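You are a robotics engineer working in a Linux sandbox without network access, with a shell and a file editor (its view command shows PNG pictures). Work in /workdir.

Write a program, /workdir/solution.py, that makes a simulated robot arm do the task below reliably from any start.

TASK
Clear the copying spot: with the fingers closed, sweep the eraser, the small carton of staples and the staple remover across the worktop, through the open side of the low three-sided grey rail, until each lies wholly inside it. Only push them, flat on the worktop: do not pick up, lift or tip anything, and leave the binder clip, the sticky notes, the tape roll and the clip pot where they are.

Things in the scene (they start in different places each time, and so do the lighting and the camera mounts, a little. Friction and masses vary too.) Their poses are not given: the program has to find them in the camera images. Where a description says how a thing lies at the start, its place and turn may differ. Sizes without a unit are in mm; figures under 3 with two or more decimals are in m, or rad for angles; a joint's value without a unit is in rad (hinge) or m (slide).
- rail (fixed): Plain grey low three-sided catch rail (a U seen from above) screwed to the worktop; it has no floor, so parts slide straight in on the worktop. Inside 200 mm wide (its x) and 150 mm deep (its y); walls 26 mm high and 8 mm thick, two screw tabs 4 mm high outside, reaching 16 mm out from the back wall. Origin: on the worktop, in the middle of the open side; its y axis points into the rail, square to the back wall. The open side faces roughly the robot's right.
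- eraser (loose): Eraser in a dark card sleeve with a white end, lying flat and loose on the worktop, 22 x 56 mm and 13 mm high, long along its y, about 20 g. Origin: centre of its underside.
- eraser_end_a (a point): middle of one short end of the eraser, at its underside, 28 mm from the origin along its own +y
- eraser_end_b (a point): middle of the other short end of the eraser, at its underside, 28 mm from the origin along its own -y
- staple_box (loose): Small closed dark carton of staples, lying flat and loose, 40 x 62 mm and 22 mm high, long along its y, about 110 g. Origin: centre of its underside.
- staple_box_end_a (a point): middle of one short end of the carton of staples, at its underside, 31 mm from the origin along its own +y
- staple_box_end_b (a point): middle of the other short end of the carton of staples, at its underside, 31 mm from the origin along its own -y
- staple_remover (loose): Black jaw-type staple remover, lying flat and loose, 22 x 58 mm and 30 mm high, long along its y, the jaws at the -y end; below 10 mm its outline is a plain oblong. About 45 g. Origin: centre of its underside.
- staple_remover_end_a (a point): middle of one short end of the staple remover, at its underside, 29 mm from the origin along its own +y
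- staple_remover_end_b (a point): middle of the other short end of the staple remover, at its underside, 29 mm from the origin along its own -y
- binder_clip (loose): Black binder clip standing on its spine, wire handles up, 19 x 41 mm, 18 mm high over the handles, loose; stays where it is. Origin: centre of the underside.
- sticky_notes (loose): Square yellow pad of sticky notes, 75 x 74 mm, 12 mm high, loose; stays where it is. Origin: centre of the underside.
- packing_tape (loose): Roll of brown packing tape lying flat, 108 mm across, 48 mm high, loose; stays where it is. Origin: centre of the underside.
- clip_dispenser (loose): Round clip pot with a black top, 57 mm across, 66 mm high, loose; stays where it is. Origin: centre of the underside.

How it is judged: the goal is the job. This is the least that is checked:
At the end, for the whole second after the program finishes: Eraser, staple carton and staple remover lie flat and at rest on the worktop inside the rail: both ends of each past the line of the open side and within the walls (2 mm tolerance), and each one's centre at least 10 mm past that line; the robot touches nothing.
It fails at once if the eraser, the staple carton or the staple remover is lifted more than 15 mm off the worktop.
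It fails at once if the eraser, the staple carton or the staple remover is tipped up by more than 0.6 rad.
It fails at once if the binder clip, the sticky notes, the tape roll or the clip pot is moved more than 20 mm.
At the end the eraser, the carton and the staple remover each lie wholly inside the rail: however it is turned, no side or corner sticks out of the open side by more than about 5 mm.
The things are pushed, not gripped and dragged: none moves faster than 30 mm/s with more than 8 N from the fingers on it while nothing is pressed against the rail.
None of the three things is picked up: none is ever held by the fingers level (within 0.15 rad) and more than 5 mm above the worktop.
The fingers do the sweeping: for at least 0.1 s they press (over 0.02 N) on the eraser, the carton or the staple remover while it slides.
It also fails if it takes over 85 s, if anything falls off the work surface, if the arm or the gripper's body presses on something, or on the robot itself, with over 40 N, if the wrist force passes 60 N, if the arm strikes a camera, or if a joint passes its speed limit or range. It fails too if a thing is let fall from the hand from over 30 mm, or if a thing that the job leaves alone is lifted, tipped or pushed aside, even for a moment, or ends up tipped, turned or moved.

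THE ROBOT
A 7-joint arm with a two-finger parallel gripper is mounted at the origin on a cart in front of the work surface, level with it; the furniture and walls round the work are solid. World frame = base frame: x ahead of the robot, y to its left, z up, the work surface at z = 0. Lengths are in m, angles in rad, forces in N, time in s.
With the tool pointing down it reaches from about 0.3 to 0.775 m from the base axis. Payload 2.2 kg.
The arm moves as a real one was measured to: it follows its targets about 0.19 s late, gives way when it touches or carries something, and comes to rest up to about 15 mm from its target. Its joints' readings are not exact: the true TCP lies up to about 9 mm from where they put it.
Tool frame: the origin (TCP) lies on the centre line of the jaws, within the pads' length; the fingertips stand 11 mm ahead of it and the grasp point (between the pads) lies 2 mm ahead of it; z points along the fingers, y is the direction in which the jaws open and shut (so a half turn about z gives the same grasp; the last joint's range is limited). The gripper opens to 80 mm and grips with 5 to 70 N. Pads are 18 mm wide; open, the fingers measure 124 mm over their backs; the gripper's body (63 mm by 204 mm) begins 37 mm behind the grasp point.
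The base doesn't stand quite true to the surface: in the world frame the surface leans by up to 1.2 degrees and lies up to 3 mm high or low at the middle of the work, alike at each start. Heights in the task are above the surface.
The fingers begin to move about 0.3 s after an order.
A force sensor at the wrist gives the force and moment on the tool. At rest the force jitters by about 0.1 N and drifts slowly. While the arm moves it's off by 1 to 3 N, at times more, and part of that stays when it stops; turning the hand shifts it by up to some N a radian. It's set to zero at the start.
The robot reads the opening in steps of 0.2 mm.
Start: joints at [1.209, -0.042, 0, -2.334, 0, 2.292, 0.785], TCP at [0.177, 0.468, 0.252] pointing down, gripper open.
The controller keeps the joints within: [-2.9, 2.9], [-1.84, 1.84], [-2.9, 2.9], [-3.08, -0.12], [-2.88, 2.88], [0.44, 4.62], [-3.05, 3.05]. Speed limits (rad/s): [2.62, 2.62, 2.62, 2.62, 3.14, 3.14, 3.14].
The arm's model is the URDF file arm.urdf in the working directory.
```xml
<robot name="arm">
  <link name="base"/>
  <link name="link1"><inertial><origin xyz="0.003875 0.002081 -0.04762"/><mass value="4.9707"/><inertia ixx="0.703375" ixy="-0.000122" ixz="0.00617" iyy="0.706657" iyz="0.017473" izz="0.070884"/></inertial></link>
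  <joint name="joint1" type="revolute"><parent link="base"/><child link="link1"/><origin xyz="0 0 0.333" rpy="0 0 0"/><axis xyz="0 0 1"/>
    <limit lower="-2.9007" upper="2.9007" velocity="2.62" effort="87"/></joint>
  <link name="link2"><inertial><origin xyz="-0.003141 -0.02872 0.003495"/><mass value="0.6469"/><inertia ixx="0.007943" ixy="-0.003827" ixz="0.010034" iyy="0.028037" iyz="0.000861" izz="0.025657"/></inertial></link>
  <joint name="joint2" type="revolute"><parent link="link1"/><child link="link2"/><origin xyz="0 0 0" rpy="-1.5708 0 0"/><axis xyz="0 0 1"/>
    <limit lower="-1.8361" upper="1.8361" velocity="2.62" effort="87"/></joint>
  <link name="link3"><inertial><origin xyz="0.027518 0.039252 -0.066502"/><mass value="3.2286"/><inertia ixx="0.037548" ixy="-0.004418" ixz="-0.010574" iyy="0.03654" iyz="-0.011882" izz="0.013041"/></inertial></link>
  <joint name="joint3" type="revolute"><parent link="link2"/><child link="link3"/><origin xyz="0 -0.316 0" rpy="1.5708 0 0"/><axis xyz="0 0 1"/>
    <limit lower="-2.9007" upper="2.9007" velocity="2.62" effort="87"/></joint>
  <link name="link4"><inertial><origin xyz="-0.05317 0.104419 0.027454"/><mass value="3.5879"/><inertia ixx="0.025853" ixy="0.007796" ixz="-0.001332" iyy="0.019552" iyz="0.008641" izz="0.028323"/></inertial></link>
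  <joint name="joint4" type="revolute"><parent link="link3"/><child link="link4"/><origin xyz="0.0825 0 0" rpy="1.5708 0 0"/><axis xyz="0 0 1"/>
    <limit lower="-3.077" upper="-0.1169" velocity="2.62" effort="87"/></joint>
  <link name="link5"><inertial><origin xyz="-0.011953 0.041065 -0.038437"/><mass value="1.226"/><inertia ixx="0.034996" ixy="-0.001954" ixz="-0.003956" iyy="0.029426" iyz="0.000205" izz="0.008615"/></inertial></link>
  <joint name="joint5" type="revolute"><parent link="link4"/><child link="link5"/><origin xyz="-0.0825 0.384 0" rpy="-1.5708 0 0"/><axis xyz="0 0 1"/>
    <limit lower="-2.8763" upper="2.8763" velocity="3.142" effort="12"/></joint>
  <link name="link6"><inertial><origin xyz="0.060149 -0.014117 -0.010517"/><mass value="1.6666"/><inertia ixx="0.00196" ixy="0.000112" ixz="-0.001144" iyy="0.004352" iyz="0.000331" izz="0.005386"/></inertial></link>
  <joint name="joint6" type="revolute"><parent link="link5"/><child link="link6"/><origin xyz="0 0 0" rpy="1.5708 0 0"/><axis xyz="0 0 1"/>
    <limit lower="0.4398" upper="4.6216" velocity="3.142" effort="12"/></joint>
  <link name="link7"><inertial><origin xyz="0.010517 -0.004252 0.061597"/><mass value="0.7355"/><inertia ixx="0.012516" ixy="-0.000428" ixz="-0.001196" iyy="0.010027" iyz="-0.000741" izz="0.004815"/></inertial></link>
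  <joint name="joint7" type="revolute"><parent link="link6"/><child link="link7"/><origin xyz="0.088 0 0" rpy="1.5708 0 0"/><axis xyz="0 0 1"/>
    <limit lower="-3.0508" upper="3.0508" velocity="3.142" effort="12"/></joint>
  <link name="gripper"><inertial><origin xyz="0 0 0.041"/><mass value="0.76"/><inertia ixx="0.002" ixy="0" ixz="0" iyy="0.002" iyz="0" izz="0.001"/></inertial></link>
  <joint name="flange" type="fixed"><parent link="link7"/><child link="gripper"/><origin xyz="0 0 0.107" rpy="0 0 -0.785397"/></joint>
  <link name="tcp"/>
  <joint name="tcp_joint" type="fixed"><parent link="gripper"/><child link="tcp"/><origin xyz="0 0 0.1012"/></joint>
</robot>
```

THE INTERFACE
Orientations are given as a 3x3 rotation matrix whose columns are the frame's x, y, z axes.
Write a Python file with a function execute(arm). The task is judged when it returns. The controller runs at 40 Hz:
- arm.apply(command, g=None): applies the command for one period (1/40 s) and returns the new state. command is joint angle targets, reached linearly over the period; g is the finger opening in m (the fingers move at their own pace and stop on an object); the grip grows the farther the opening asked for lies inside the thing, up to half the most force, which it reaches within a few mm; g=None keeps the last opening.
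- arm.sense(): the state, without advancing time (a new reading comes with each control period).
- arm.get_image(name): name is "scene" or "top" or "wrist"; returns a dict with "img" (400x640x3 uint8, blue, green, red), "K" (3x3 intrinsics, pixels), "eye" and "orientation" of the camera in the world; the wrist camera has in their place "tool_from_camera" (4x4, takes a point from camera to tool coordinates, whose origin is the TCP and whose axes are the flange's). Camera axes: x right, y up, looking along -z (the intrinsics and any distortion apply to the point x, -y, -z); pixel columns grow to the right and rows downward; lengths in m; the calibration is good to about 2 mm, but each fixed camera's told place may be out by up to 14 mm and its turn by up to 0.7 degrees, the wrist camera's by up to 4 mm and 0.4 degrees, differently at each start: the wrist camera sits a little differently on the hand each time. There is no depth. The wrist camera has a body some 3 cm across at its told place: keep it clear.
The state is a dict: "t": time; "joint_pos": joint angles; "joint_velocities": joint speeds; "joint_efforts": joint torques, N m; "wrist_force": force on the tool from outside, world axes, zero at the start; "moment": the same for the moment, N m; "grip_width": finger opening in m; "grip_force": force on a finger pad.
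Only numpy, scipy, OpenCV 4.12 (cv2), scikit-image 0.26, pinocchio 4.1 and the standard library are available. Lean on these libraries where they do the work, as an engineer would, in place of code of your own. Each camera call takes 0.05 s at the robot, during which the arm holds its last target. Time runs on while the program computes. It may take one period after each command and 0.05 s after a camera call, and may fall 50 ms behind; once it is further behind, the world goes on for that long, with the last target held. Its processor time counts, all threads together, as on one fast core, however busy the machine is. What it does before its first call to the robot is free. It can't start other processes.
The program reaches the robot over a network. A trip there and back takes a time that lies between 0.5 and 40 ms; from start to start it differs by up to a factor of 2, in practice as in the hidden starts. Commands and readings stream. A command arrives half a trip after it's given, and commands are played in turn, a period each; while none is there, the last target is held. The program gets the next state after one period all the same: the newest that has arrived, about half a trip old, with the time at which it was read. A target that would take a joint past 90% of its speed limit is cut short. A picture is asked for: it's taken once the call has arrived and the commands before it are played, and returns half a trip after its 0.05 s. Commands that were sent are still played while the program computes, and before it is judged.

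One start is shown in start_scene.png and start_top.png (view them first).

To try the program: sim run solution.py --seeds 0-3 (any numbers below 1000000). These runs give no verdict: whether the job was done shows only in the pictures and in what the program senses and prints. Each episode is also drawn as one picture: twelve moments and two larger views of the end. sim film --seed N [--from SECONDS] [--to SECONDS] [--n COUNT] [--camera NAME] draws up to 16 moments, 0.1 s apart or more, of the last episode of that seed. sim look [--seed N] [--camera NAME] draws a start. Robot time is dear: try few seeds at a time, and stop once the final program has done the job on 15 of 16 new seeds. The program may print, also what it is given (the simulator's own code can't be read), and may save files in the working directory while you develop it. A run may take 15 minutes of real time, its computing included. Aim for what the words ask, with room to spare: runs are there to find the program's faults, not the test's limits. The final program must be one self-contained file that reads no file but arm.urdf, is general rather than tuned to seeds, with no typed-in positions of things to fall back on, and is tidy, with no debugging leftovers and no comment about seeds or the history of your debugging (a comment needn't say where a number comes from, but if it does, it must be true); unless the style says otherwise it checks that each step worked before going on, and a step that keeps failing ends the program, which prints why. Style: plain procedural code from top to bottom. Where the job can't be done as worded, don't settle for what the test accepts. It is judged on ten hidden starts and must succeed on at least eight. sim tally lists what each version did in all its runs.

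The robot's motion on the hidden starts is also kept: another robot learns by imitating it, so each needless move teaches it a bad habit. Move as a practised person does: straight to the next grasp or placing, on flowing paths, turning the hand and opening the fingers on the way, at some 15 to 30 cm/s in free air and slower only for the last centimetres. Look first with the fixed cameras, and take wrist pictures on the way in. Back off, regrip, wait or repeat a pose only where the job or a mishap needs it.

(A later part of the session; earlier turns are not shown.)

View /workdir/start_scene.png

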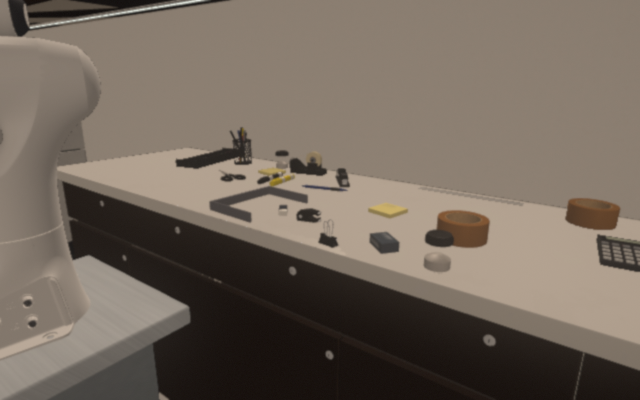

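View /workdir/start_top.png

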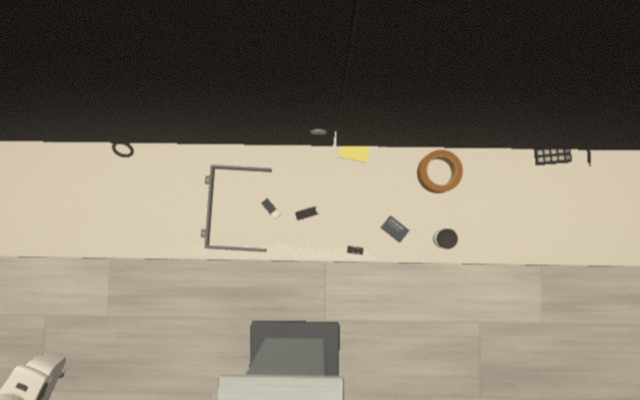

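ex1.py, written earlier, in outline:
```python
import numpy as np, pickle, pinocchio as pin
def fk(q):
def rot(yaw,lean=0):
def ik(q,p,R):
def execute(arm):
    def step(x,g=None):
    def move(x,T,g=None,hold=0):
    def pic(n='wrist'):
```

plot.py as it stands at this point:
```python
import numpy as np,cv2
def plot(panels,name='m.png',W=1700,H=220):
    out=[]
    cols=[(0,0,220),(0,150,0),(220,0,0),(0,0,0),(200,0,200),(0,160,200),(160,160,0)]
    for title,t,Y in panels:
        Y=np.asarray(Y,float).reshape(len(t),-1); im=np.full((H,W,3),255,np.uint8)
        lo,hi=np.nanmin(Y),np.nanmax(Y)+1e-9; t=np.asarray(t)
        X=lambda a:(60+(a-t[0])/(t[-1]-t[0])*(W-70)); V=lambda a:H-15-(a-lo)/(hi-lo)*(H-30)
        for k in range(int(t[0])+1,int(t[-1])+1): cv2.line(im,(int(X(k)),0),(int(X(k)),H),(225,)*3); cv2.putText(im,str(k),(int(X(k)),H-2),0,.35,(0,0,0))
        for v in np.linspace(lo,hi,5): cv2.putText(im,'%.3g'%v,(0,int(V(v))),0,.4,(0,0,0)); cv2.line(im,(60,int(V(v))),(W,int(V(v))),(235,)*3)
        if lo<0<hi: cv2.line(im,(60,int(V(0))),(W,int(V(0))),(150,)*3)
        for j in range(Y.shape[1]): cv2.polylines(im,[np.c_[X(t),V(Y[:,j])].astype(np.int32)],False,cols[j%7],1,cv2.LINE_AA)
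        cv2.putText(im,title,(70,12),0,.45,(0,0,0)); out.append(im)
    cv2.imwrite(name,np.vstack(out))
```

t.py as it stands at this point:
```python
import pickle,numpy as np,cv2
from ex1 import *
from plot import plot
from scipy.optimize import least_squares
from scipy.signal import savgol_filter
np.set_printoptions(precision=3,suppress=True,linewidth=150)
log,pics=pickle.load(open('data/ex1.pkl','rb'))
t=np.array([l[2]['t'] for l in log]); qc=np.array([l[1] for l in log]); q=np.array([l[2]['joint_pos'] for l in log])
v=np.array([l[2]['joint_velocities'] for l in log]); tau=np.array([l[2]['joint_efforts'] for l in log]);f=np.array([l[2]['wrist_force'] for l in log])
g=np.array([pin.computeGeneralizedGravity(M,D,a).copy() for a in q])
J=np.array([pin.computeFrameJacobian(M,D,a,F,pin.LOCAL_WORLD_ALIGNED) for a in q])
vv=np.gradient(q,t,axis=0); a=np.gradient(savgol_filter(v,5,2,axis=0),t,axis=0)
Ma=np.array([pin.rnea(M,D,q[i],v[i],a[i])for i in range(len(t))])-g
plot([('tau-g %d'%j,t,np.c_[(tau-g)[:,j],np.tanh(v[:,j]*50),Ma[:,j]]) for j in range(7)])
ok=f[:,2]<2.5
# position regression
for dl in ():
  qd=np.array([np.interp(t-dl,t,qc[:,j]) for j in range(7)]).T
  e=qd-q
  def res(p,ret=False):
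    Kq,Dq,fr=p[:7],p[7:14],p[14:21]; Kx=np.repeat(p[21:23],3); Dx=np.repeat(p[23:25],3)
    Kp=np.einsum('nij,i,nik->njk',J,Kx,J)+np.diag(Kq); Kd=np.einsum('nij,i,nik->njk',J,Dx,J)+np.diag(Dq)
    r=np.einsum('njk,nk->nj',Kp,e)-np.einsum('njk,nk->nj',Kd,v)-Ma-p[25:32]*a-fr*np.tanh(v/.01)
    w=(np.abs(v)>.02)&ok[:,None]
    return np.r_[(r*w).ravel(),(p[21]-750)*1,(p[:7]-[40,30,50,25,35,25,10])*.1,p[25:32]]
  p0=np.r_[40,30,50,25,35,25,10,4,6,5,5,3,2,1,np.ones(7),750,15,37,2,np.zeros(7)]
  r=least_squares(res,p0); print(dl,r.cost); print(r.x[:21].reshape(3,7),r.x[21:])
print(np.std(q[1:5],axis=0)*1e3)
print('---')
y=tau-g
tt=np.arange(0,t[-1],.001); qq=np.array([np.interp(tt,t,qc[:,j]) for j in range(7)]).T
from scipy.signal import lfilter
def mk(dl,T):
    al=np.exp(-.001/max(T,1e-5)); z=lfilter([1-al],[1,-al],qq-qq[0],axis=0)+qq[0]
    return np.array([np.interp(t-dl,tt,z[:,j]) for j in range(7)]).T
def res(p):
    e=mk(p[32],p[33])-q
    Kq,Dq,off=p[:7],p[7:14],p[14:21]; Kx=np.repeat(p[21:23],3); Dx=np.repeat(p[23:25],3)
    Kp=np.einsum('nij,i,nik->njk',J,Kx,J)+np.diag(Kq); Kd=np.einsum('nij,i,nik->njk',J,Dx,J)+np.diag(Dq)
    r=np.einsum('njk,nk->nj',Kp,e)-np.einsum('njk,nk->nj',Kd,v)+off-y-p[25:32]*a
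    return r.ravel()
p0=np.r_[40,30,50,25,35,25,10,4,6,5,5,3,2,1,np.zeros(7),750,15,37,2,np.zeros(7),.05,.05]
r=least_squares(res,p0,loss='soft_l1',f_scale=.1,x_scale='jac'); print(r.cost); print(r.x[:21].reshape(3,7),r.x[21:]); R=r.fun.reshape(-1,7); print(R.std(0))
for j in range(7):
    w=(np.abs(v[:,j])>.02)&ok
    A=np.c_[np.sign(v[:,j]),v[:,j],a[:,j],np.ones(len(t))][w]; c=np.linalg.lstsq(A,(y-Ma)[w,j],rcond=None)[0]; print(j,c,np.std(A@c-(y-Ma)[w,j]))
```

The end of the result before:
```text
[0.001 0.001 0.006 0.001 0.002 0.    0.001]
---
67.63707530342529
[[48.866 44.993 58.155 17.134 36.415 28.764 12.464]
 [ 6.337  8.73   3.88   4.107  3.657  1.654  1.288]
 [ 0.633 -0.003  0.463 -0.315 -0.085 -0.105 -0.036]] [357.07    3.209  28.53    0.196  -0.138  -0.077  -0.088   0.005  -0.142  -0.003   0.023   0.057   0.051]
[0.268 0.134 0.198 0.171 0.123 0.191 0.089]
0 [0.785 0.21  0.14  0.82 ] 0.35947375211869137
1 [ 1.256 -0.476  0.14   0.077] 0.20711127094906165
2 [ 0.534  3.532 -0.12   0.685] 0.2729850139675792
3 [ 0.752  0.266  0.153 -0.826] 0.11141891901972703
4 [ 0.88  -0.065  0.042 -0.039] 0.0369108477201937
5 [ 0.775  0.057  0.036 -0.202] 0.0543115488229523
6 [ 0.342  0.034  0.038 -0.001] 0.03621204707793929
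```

```bash
cd /workdir; cat >> t.py <<'E'
print('---')
Z=np.array([fk(a_)[:3,2] for a_ in q])
def res(p):
    e=mk(p[32],p[33])-q
    J2=J.copy(); J2[:,:3]+=np.cross(J[:,3:],p[34]*Z[:,:,None],axis=1)
    Kq,Dq,off=p[:7],p[7:14],p[14:21]; Kx=np.repeat(p[21:23],3); Dx=np.repeat(p[23:25],3)
    Kp=np.einsum('nij,i,nik->njk',J2,Kx,J2)+np.diag(Kq); Kd=np.einsum('nij,i,nik->njk',J2,Dx,J2)+np.diag(Dq)
    r=np.einsum('njk,nk->nj',Kp,e)-np.einsum('njk,nk->nj',Kd,v)+off-y+p[35:42]*g
    return np.r_[r.ravel(),p[25:32]]
p0=np.r_[40,30,50,25,35,25,10,4,6,5,5,3,2,1,np.zeros(7),750,15,37,2,np.zeros(7),.05,.05,-.1,np.zeros(7)]
r=least_squares(res,p0,loss='soft_l1',f_scale=.1,x_scale='jac'); print(r.cost); print(r.x[:21].reshape(3,7),r.x[21:]); R=r.fun[:-7].reshape(-1,7); print(R.std(0))
plot([('res %d'%j,t,np.c_[R[:,j],y[:,j]*.2]) for j in range(7)])
E
python3 t.py | tail -7
```

```text
---
20.92938987611175
[[41.079 29.924 50.445 25.992 35.022 24.848  9.726]
 [ 5.554  7.684  4.185  5.507  3.77   1.919  1.206]
 [ 0.684  0.183  0.474 -0.544 -0.061  0.304 -0.029]] [420.135  15.441  36.39    1.935  -0.      0.     -0.     -0.     -0.      0.     -0.      0.09    0.013  -0.11  230.724   0.004   0.007   0.017
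   0.     -0.157   3.058]
[0.125 0.119 0.081 0.087 0.037 0.043 0.035]
```

```bash
cd /workdir; mkdir -p data/top; time (for s in $(seq 0 99); do p=$(sim look --seed $s --camera top | sed 's/picture: //'); mv $p data/top/$s.png || break; done); ls data/top | wc -l
python3 -c "
import cv2,numpy as np
ims=[cv2.imread(f'data/top/{i}.png')[125:280,130:510] for i in range(16,66)]
cv2.imwrite('m.png',np.vstack([np.hstack(ims[i:i+5]) for i in range(0,50,5)]))
"
```

View /workdir/m.png

```text
100

real	3m52.584s
user	0m4.005s
sys	0m1.237s
```

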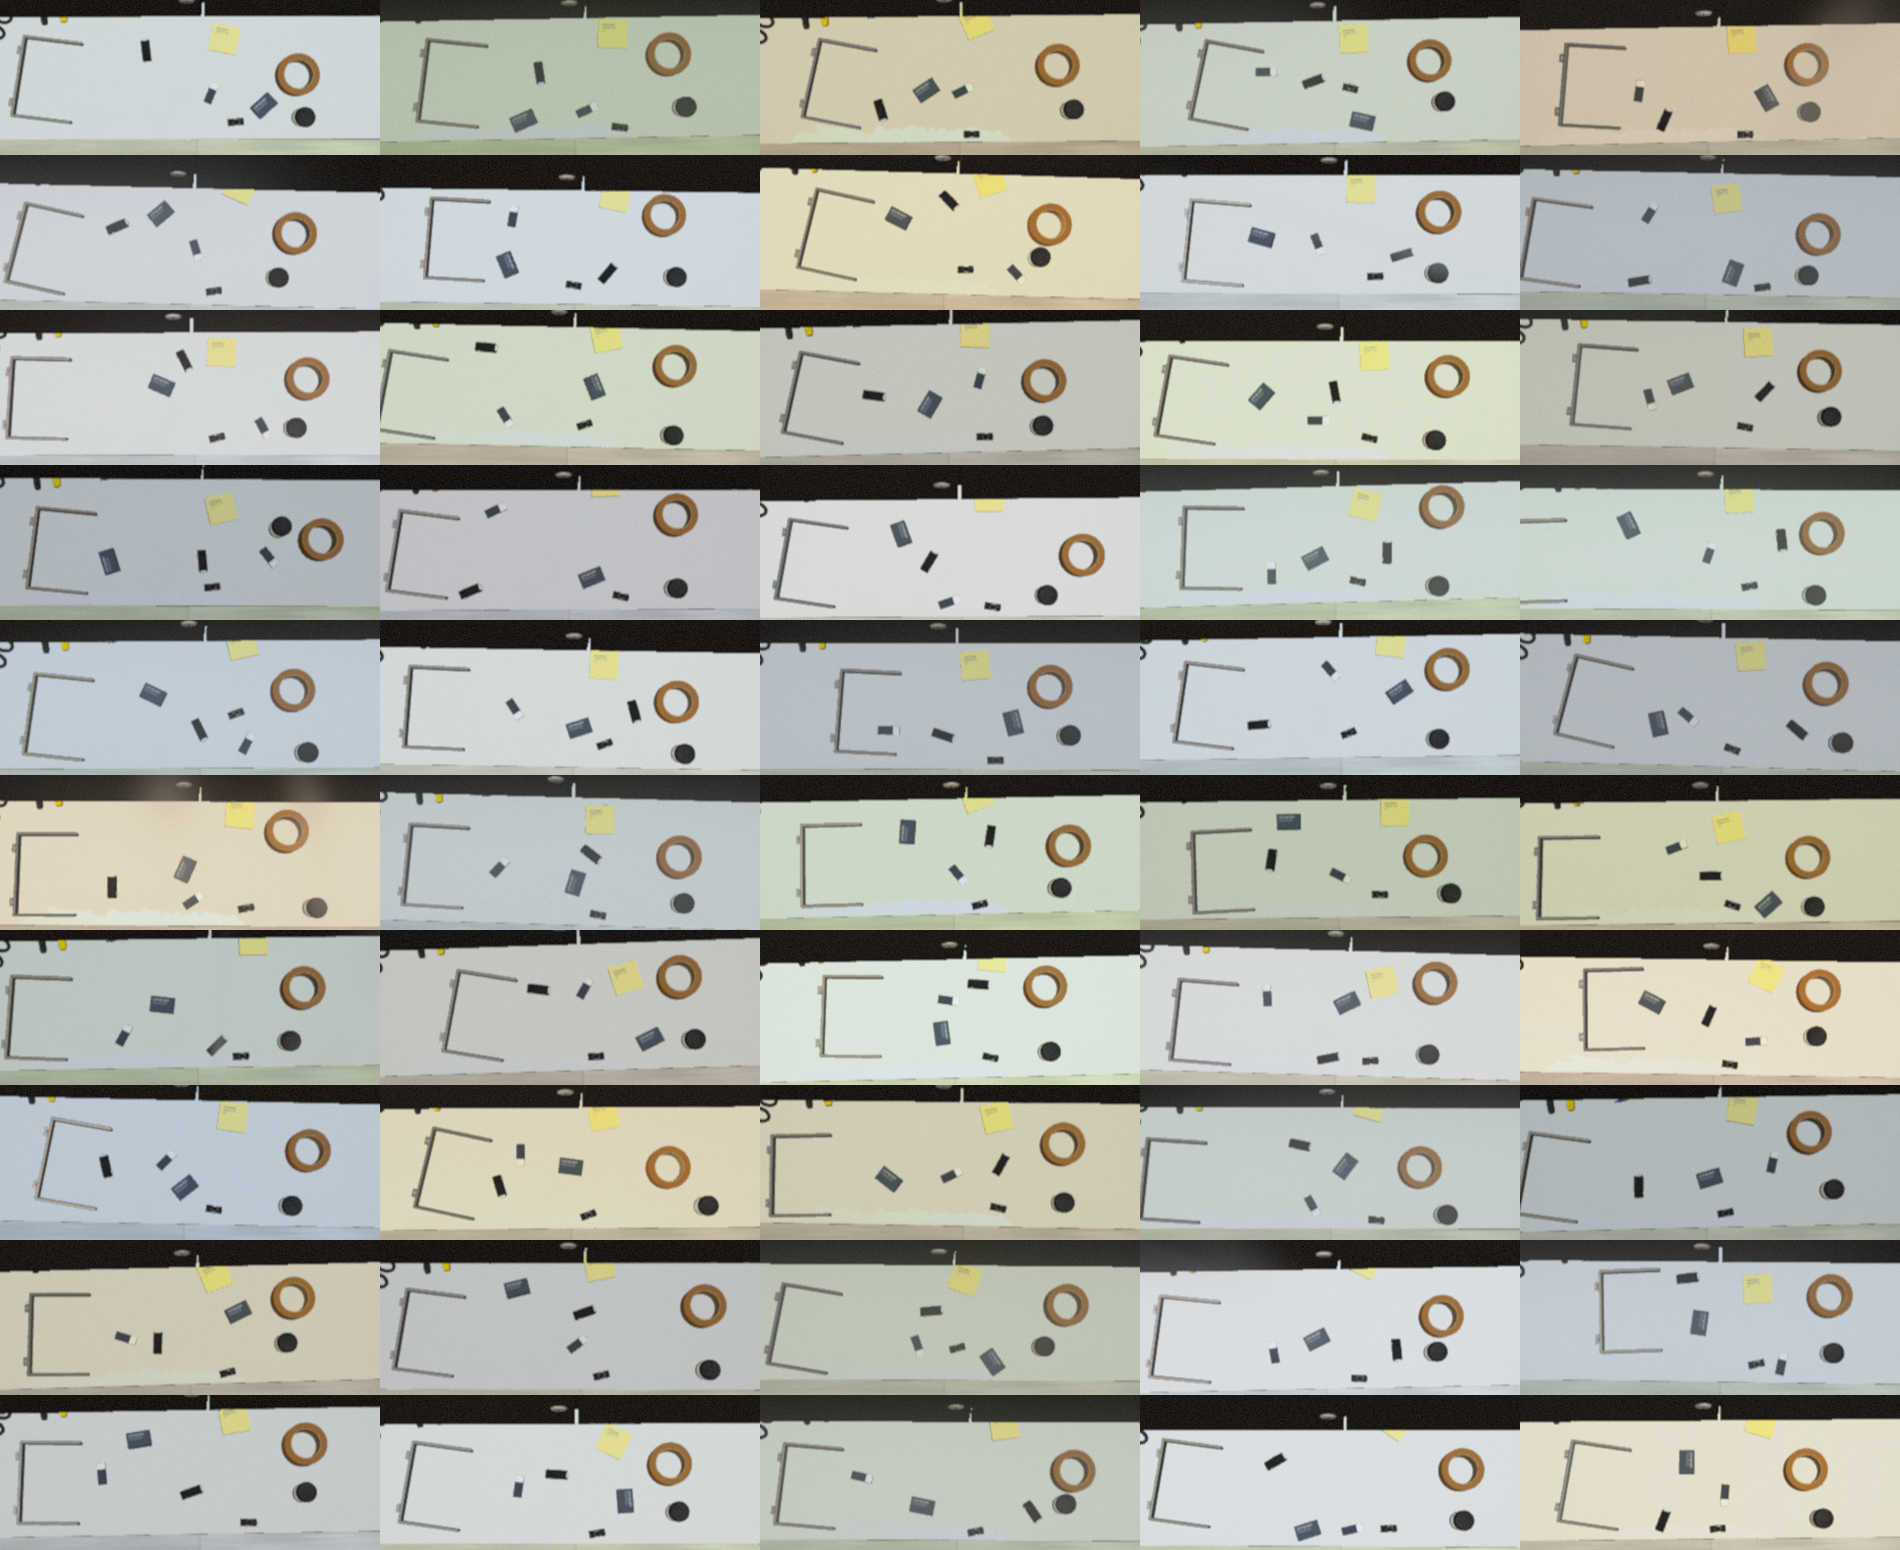

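```bash
cd /workdir; cat > t.py <<'E'
import pickle,numpy as np,cv2
log,pics=pickle.load(open('data/ex1.pkl','rb'))
def crop(i,x,y,w,h,s):
    im=cv2.resize((255*(pics[i]['img'][y:y+h,x:x+w]/140.).clip(0,1)**.5).astype(np.uint8),None,fx=s,fy=s,interpolation=cv2.INTER_CUBIC)
    cv2.putText(im,f'{i}: {x},{y} x{s}',(5,15),0,.5,(0,0,255)); return im
a=np.hstack([crop(4,200,150,100,100,6),crop(8,110,230,150,150,4),crop(4,195,245,100,100,6)])
b=np.hstack([crop(5,250,100,150,150,4),crop(6,225,120,200,200,3),crop(10,220,50,240,240,2.5)])
cv2.imwrite('m.png',np.vstack([a,b]))
E
python3 t.py
```

View /workdir/m.png

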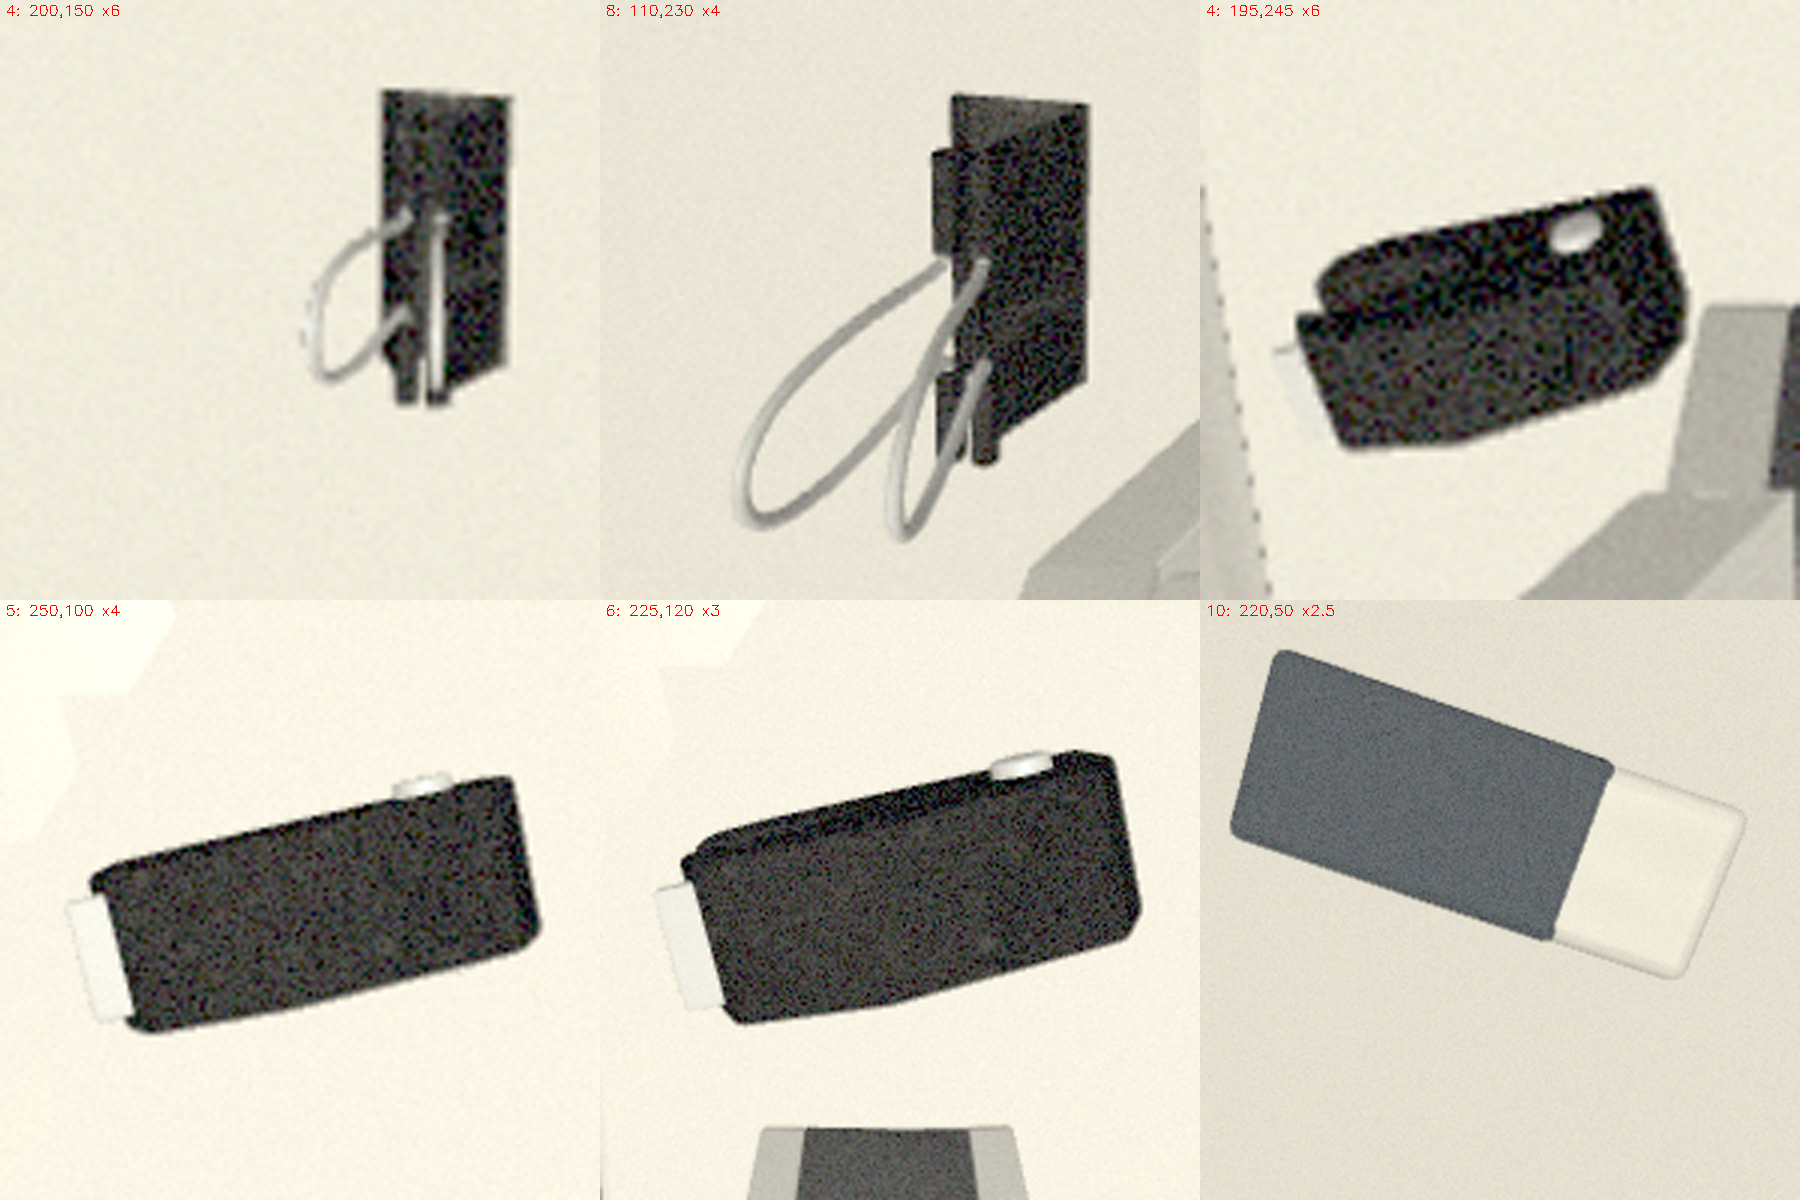

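```bash
cd /workdir; cat > t2.py <<'E'
import pickle,numpy as np,cv2
np.set_printoptions(precision=2,suppress=True,linewidth=170)
d=pickle.load(open('data/cap0.pkl','rb'))['top']
K,e,R=d['K'],d['eye'],d['orientation']
s=0.002
X,Y=np.meshgrid(.40+s*np.arange(210),-.56+s*np.arange(560),indexing='ij')
P=(np.stack([X,Y,0*X+0.012],-1)-e)@R
u=K[0,0]*P[...,0]/-P[...,2]+K[0,2]; v=K[1,1]*-P[...,1]/-P[...,2]+K[1,2]
rows=[]
from scipy.ndimage import map_coordinates as mc
for sd in range(100):
    im=cv2.remap(cv2.imread(f'data/top/{sd}.png'),u.astype('f'),v.astype('f'),cv2.INTER_LINEAR).astype('f')
    g=im.mean(2); bg=cv2.morphologyEx(cv2.blur(g,(3,3)),cv2.MORPH_CLOSE,np.ones((41,41)))
    r=g/np.maximum(bg,1)
    n,L,st,_=cv2.connectedComponentsWithStats(((r<.72)&(bg>80)).astype(np.uint8))
    for i in range(1,n):
        if not 60<st[i,4]<1100: continue
        m=L==i; lev=np.percentile(r[m],35); m2=m&(r<(1+lev)/2)
        p=np.argwhere(m2); c=p.mean(0); w,V=np.linalg.eigh(np.cov(p.T)); wl=np.sqrt(12*w)*2
        if wl[1]>80 or abs(c[1]*s-.56)>.45 or c[0]*s+.4>.76: continue
        col=im[m&(r<lev+.05)].mean(0)/np.median(im[60:160,200:400].reshape(-1,3),0)
        a,b=np.meshgrid(np.arange(3,7.),np.arange(-3,4.))
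        ends=[mc(g,(c[:,None]+sg*V[:,1:]*(a.ravel()+wl[1]/4)+V[:,:1]*b.ravel()),order=1).mean()/mc(g,(c[:,None]+sg*V[:,1:]*(a.ravel()+wl[1]/4+10)+V[:,:1]*b.ravel()),order=1).mean() for sg in(1,-1)]
        rows.append([sd,c[0]*s+.4,c[1]*s-.56,wl[1],wl[0],lev,col[0]-col[2],max(ends),min(ends),bg[m].mean()])
rows=np.array(rows); np.save('data/rows.npy',rows)
im=np.full((900,1800,3),255,np.uint8)
for r in rows:
    c=(0,0,255) if r[7]>1.03 else (255,0,0)
    cv2.circle(im,(int(r[3]*11),int(r[4]*13)),3,c,-1)
    if r[3]<47: cv2.circle(im,(int(1000+(r[7]-.95)*2500),int(600-r[6]*4000)),3,(0,0,255) if r[4]>19.5 else (255,0,0),-1)
for k in range(10,80,10): cv2.putText(im,str(k),(k*11,12),0,.5,0);cv2.putText(im,str(k),(0,k*13),0,.5,0)
for k in (1,1.05,1.1,1.15,1.2): cv2.putText(im,str(k),(int(1000+(k-.95)*2500),12),0,.5,0)
for k in (0,.05,.1): cv2.putText(im,str(k),(950,int(600-k*4000)),0,.5,0)
cv2.imwrite('m.png',im); print(np.bincount(rows[:,0].astype(int)))
E
python3 t2.py
cat > t.py <<'E'
import pickle,numpy as np,cv2
from ex1 import *
log,pics=pickle.load(open('data/ex1.pkl','rb'))
def ray(i,u,v):
    p=pics[i];T=fk(p['s']['joint_pos'])@p['tool_from_camera'];K=p['K']
    d=T[:3,:3]@[(u-K[0,2])/K[0,0],-(v-K[1,2])/K[0,0],-1]; return T[:3,3],d/np.linalg.norm(d)
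def tri(*rs):
    A=sum(np.eye(3)-np.outer(d,d) for o,d in rs);b=sum((np.eye(3)-np.outer(d,d))@o for o,d in rs); x=np.linalg.solve(A,b); return x.round(4),[round(np.linalg.norm(np.cross(x-o,d)),4) for o,d in rs]
print('base',tri(ray(4,200+511/6,150+97/6),ray(8,110+488/4,230+103/4)))
print('jaw',tri(ray(4,200+438/6,150+405/6),ray(8,110+385/4,230+463/4)))
print('handle',tri(ray(4,200+322/6,150+375/6),ray(8,110+150/4,230+522/4)))
E
python3 t.py
```

View /workdir/m.png

```text
[6 5 6 6 5 6 5 5 5 5 5 6 5 5 7 5 5 6 5 7 5 6 7 5 5 5 6 5 5 6 5 5 6 6 6 6 6 6 6 5 5 7 5 6 6 8 5 6 7 5 6 5 6 5 6 5 6 7 5 7 5 5 6 6 6 6 7 6 6 6 5 5 5 5 5 6 5 5 6 5 7 5 6 5
 6 6 5 6 5 6 5 5 6 6 5 5 5 7 7 5]
base (array([ 0.5484, -0.1376,  0.0028]), [np.float64(0.0008), np.float64(0.0008)])
jaw (array([ 0.5383, -0.1779,  0.0229]), [np.float64(0.0005), np.float64(0.0005)])
handle (array([ 0.5294, -0.1598,  0.0551]), [np.float64(0.0012), np.float64(0.0012)])
```

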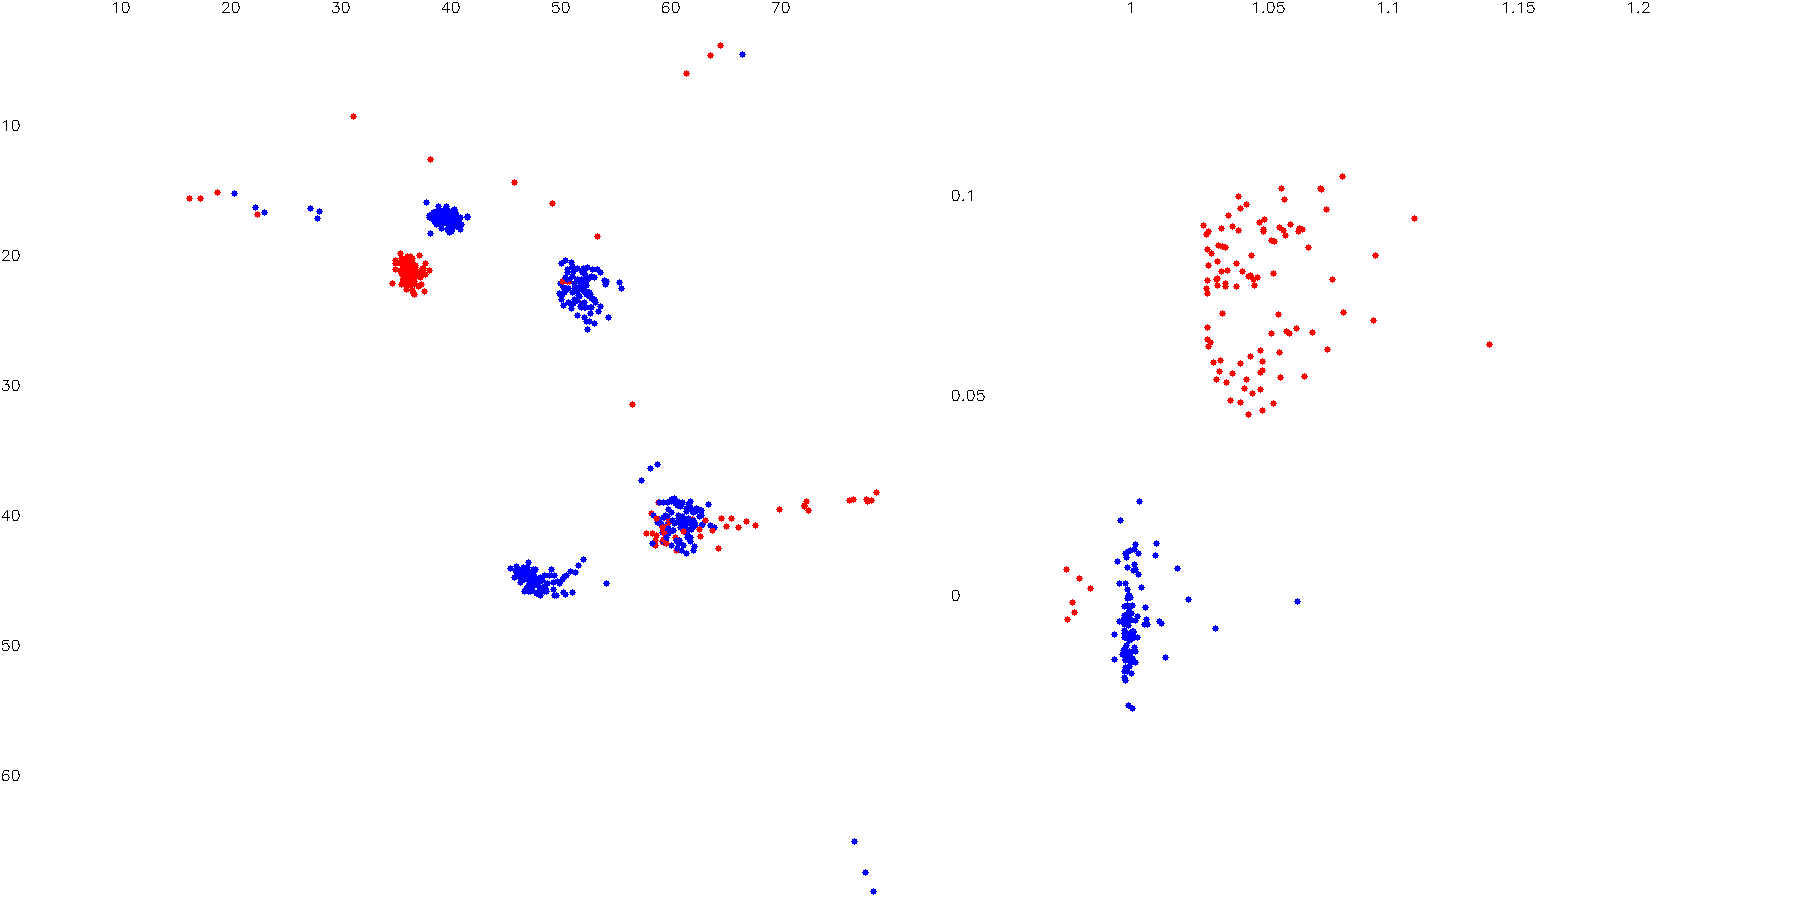

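```bash
cd /workdir; mkdir -p parts; cat > parts/a_head.py <<'E'
"""Sweep the eraser, the carton of staples and the staple remover into the rail.

The top camera maps the worktop. Each part is then pushed with the flat front of the closed
fingers, along a curve gentle enough for it to stay square on them. The wrist camera corrects
the map on the way in, gives the worktop's height, and watches the part while it slides.

A pose is (x, y, yaw) in the robot's frame. The hand's pose is (x, y, z, yaw), taken at the
middle of the fingertips, with yaw the direction of the tool's x axis.
"""
from itertools import product
from types import SimpleNamespace as Record

import cv2
import numpy as np
import pinocchio as pin
from scipy.ndimage import gaussian_filter1d, map_coordinates

cv2.setNumThreads(1)
MODEL = pin.buildModelFromUrdf("arm.urdf")
DATA = MODEL.createData()
TCP = MODEL.getFrameId("tcp")
FLANGE = MODEL.getFrameId("gripper")

# The arm's servo, as fitted to a recorded motion.
PERIOD = 0.025
DELAY = 0.125                # from the latest reading until the next command takes effect
PICTURE_TIME = 0.08
JOINT_STIFFNESS = np.diag([40.0, 30, 50, 25, 35, 25, 10])
JOINT_DAMPING = np.diag([5.0, 7, 5, 5.3, 3.5, 2, 1.1])
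FLANGE_STIFFNESS = np.diag([410.0] * 3 + [15.0] * 3)
FLANGE_DAMPING = np.diag([37.0] * 3 + [2.0] * 3)
JOINT_FRICTION = np.array([0.8, 1.15, 0.6, 0.75, 0.85, 0.75, 0.34])
JOINT_BIAS = np.array([0.1, 0, 0.1, -0.3, 0, -0.15, 0])

# The hand.
TIP = 0.011                  # fingertips ahead of the TCP
LEAN = 0.05                  # the fingertips lead, so that they meet a part low down
E
cat > parts/b_motion.py <<'E'


# ---------------------------------------------------------------- geometry

def turn(yaw):
    return np.array([[np.cos(yaw), -np.sin(yaw)], [np.sin(yaw), np.cos(yaw)]])


def wrap(angle):
    return (angle + np.pi) % (2 * np.pi) - np.pi


def to_world(pose, points):
    return points @ turn(pose[2]).T + pose[:2]


def to_local(pose, points):
    return (points - pose[:2]) @ turn(pose[2])


def oblong(x0, x1, y0, y1):
    return np.array([[x0, y0], [x1, y0], [x1, y1], [x0, y1]])


def tool_frame(q):
    pin.framesForwardKinematics(MODEL, DATA, q)
    return DATA.oMf[TCP].homogeneous.copy()


def hand_pose(q):
    frame = tool_frame(q)
    yaw = wrap(np.arctan2(frame[1, 0], frame[0, 0]) - np.pi / 3) + np.pi / 3
    return np.r_[frame[:3, 3] + TIP * frame[:3, 2], yaw]


def solve_joints(q, hand, lean):
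    """Joint angles near q for a hand pose, with the third joint kept at zero."""
    rotation = pin.rpy.rpyToMatrix(np.pi, -lean, hand[3])
    position = hand[:3] - TIP * rotation[:, 2]
    free = [0, 1, 3, 4, 5, 6]
    q = q.copy()
    for _ in range(3):
        frame = tool_frame(q)
        error = np.r_[position - frame[:3, 3], pin.log3(rotation @ frame[:3, :3].T)]
        J = pin.computeFrameJacobian(MODEL, DATA, q, TCP, pin.LOCAL_WORLD_ALIGNED)[:, free]
        q[free] += np.linalg.solve(J.T @ J + 1e-5 * np.eye(6), J.T @ error)
    return q


# ---------------------------------------------------------------- motion
# The hand's course is a sum of overlapping moves. Each is a table of offsets against time.

def connect(arm):
    state = arm.sense()
    q = state["joint_pos"].copy()
    return Record(arm=arm, state=state, q=q, origin=hand_pose(q), moves=[], started=None,
                  history=[], trim=np.zeros(3))


def now(robot):
    """The time on the hand's course for which the next command is due."""
    return robot.state["t"] + DELAY


def course(robot, t):
    hand = robot.origin.copy()
    for times, offsets in robot.moves:
        hand += [np.interp(t, times, column) for column in offsets.T]
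    return hand


def destination(robot):
    return course(robot, np.inf)


def add_move(robot, offset, start, duration, ramp=0.6):
    """Add a straight move that speeds up and slows down smoothly; return the time it ends."""
    times = np.linspace(0, duration, int(duration / 0.005) + 1)
    ramp = min(ramp, duration / 2)
    speed = np.sin(np.pi / 2 * np.clip(np.minimum(times, duration - times) / ramp, 0, 1)) ** 2
    robot.moves.append((start + times, np.outer(np.cumsum(speed) / speed.sum(), offset)))
    return start + duration


def brake(robot, duration=0.25):
    """Drop all moves and come smoothly to rest; return the time of standstill."""
    t = now(robot)
    hand = course(robot, t)
    velocity = (hand - course(robot, t - PERIOD)) / PERIOD
    times = np.linspace(-PERIOD, duration, 56)
    robot.origin = hand
    robot.moves = [(t + times, np.outer(times - times.clip(0) ** 2 / (2 * duration), velocity))]
    return t + duration


def step(robot, lead=0.0):
    """Send one command: the course, led by what the servo's lag and friction will take off."""
    t = now(robot)
    if robot.started is None:
        robot.started = t
    lean = LEAN * min(1.0, (t - robot.started) / 1.5)
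    hands = [course(robot, t + lead + k * PERIOD) for k in (-1, 0, 1)]
    before, q, after = [solve_joints(robot.q, hand, lean) for hand in hands]
    velocity = (after - before) / (2 * PERIOD)
    acceleration = (after - 2 * q + before) / PERIOD ** 2
    robot.q = q

    robot.history = robot.history[-15:] + [np.r_[t, course(robot, t)[:3]]]
    past = np.array(robot.history).T
    due = [np.interp(robot.state["t"], past[0], column) for column in past[1:]]
    error = np.clip(due - hand_pose(robot.state["joint_pos"])[:3], -0.01, 0.01)
    robot.trim = np.clip(robot.trim + KI * PERIOD * error, -0.012, 0.012)

    J = pin.computeFrameJacobian(MODEL, DATA, q, FLANGE, pin.LOCAL_WORLD_ALIGNED)
    torque = ((JOINT_DAMPING + J.T @ FLANGE_DAMPING @ J) @ velocity
              + pin.rnea(MODEL, DATA, q, velocity, acceleration)
              - pin.computeGeneralizedGravity(MODEL, DATA, q)
              + JOINT_FRICTION * np.tanh(velocity / VS) + JOINT_BIAS
              + J[:3].T @ (650 * (robot.trim + KP * error)))
    target = q + np.linalg.solve(JOINT_STIFFNESS + J.T @ FLANGE_STIFFNESS @ J, torque)
    robot.state = robot.arm.apply(target, 0.0)


def follow(robot, until):
    while now(robot) < until:
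        step(robot)
KI,KP,VS=2.5,.4,.015
E
cat > mockarm.py <<'E'
import numpy as np, pinocchio as pin
M=pin.buildModelFromUrdf('arm.urdf'); D=M.createData(); F=M.getFrameId('gripper')
class Arm:
    def __init__(s,fs=1,delay=.075,seed=0):
        s.q=np.array([1.209,-0.042,0,-2.334,0,2.292,0.785]); s.v=np.zeros(7); s.t=0; s.ct=[-1,0]; s.cq=[s.q.copy()]*2
        s.fr=np.array([0.8,1.25,0.6,0.75,0.88,0.78,0.34])*fs; s.delay=delay; s.log=[]; s.hook=None
    def run(s,T):
        dt=.005
        for i in range(int(round(T/dt))):
            ct=s.ct[-12:]; cq=np.array(s.cq[-12:]); qd=np.array([np.interp(s.t-s.delay,ct,c) for c in cq.T])
            J=pin.computeFrameJacobian(M,D,s.q,F,pin.LOCAL_WORLD_ALIGNED)
            Kp=np.diag([41,30,50,26,35,25,9.7])+J.T@np.diag([420]*3+[15.4]*3)@J; Kd=np.diag([5.5,7.2,4.5,5.7,3.7,2,1.2])+J.T@np.diag([36.4]*3+[1.9]*3)@J
            Mm=pin.crba(M,D,s.q)+np.diag([.14]*4+[.04]*3); c=pin.nonLinearEffects(M,D,s.q,s.v)-pin.computeGeneralizedGravity(M,D,s.q)
            b=Mm@s.v+dt*(Kp@(qd-s.q)-c-np.array([.13,0,.2,-.3,0,-.15,0])); v=s.v
            for k in range(5): v=np.linalg.solve(Mm+dt*Kd+dt*np.diag(s.fr/np.maximum(abs(v),1e-3)),b)
            s.v=v; s.q=s.q+dt*v; s.t+=dt
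            if s.hook: s.hook(s)
        s.log.append((s.t,s.q.copy()))
    def sense(s): return dict(t=s.t,joint_pos=s.q.copy(),joint_velocities=s.v.copy(),wrist_force=np.zeros(3),grip_width=0.)
    def apply(s,q,g=None):
        s.ct+= [s.t+1e-6,s.t+.025]; s.cq+=[s.cq[-1],q.copy()]; s.run(.025); return s.sense()
    def get_image(s,n): s.run(.085)
E
cat parts/a_head.py parts/b_motion.py > dev.py
cat > t.py <<'E'
import dev as S, numpy as np, mockarm
from plot import plot
def trial(fs,delay):
    a=mockarm.Arm(fs,delay); r=S.connect(a); t=.2
    def go(p,T,dt=0):
        nonlocal t
        t=S.add_move(r,np.array(p)-S.destination(r),t+dt,T)
    go([.6,-.1,.07,1.],3.0); go([.6,-.1,.005,1.],.9,-.3); go([.66,0,.005,1.9],1.6,-.1); go([.58,.3,.005,1.6],2.6,-.6)
    go([.58,.3,.07,1.6],.6,.2); go([.5,-.25,.07,2.2],2.6,-.4); go([.5,-.25,.005,2.2],.9,-.3); go([.62,.28,.005,1.4],4.5,-.1)
    k=0
    while S.now(r)<t+.5:
        k+=1
        if k%12==0: S.step(r,.04); a.get_image(''); r.state=a.sense()
        else: S.step(r)
    T=np.array([l[0] for l in a.log]); R=np.array([S.course(r,x) for x in T]); H=np.array([S.hand_pose(l[1]) for l in a.log]); return T,R,H
for S.KI,S.KP,S.VS in [(0,0,.015),(2.5,.4,.015),(2.5,0,.015),(1.5,.4,.015),(4,.4,.015),(2.5,.8,.015),(2.5,.4,.005),(2.5,.4,.04)]:
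    o=[]
    for fs,dl in[(1,.1),(.75,.085),(1.3,.115)]:
        T,R,H=trial(fs,dl); w=R[:,2]<.008; o.append(np.r_[(H-R)[w,2].min(),(H-R)[w,2].max(),abs(H-R)[w,0].max()]*1e3)
    print(S.KI,S.KP,S.VS,np.round(o,1).tolist())
S.KI,S.KP,S.VS=2.5,.4,.015
T,R,H=trial(1,.1); plot([('ref',T,R[:,:3]),('err',T,(H-R)[:,:3]*1e3),('yaw',T,(H-R)[:,3]),('v',T,np.gradient(H[:,:3],T,axis=0))])
E
python3 t.py
```

View /workdir/m.png

```text
0 0 0.015 [[-0.9, 0.9, 1.0], [-2.0, 0.8, 1.7], [-2.0, 2.3, 2.6]]
2.5 0.4 0.015 [[-1.1, 1.5, 1.3], [-1.4, 2.0, 1.9], [-2.9, 4.1, 3.3]]
2.5 0 0.015 [[-1.1, 1.6, 1.7], [-2.0, 2.5, 2.2], [-3.1, 4.9, 3.5]]
1.5 0.4 0.015 [[-1.0, 1.4, 1.1], [-1.2, 1.8, 2.3], [-3.0, 3.4, 3.0]]
4 0.4 0.015 [[-1.2, 1.6, 2.0], [-1.8, 1.9, 2.2], [-4.0, 3.7, 6.0]]
2.5 0.8 0.015 [[-1.8, 1.7, 2.3], [-1.8, 2.4, 3.4], [-4.1, 3.2, 5.3]]
2.5 0.4 0.005 [[-0.7, 0.7, 0.8], [-1.6, 1.8, 2.1], [-2.7, 3.2, 3.1]]
2.5 0.4 0.04 [[-1.4, 3.7, 1.7], [-1.5, 2.1, 1.8], [-3.6, 5.1, 3.6]]
```

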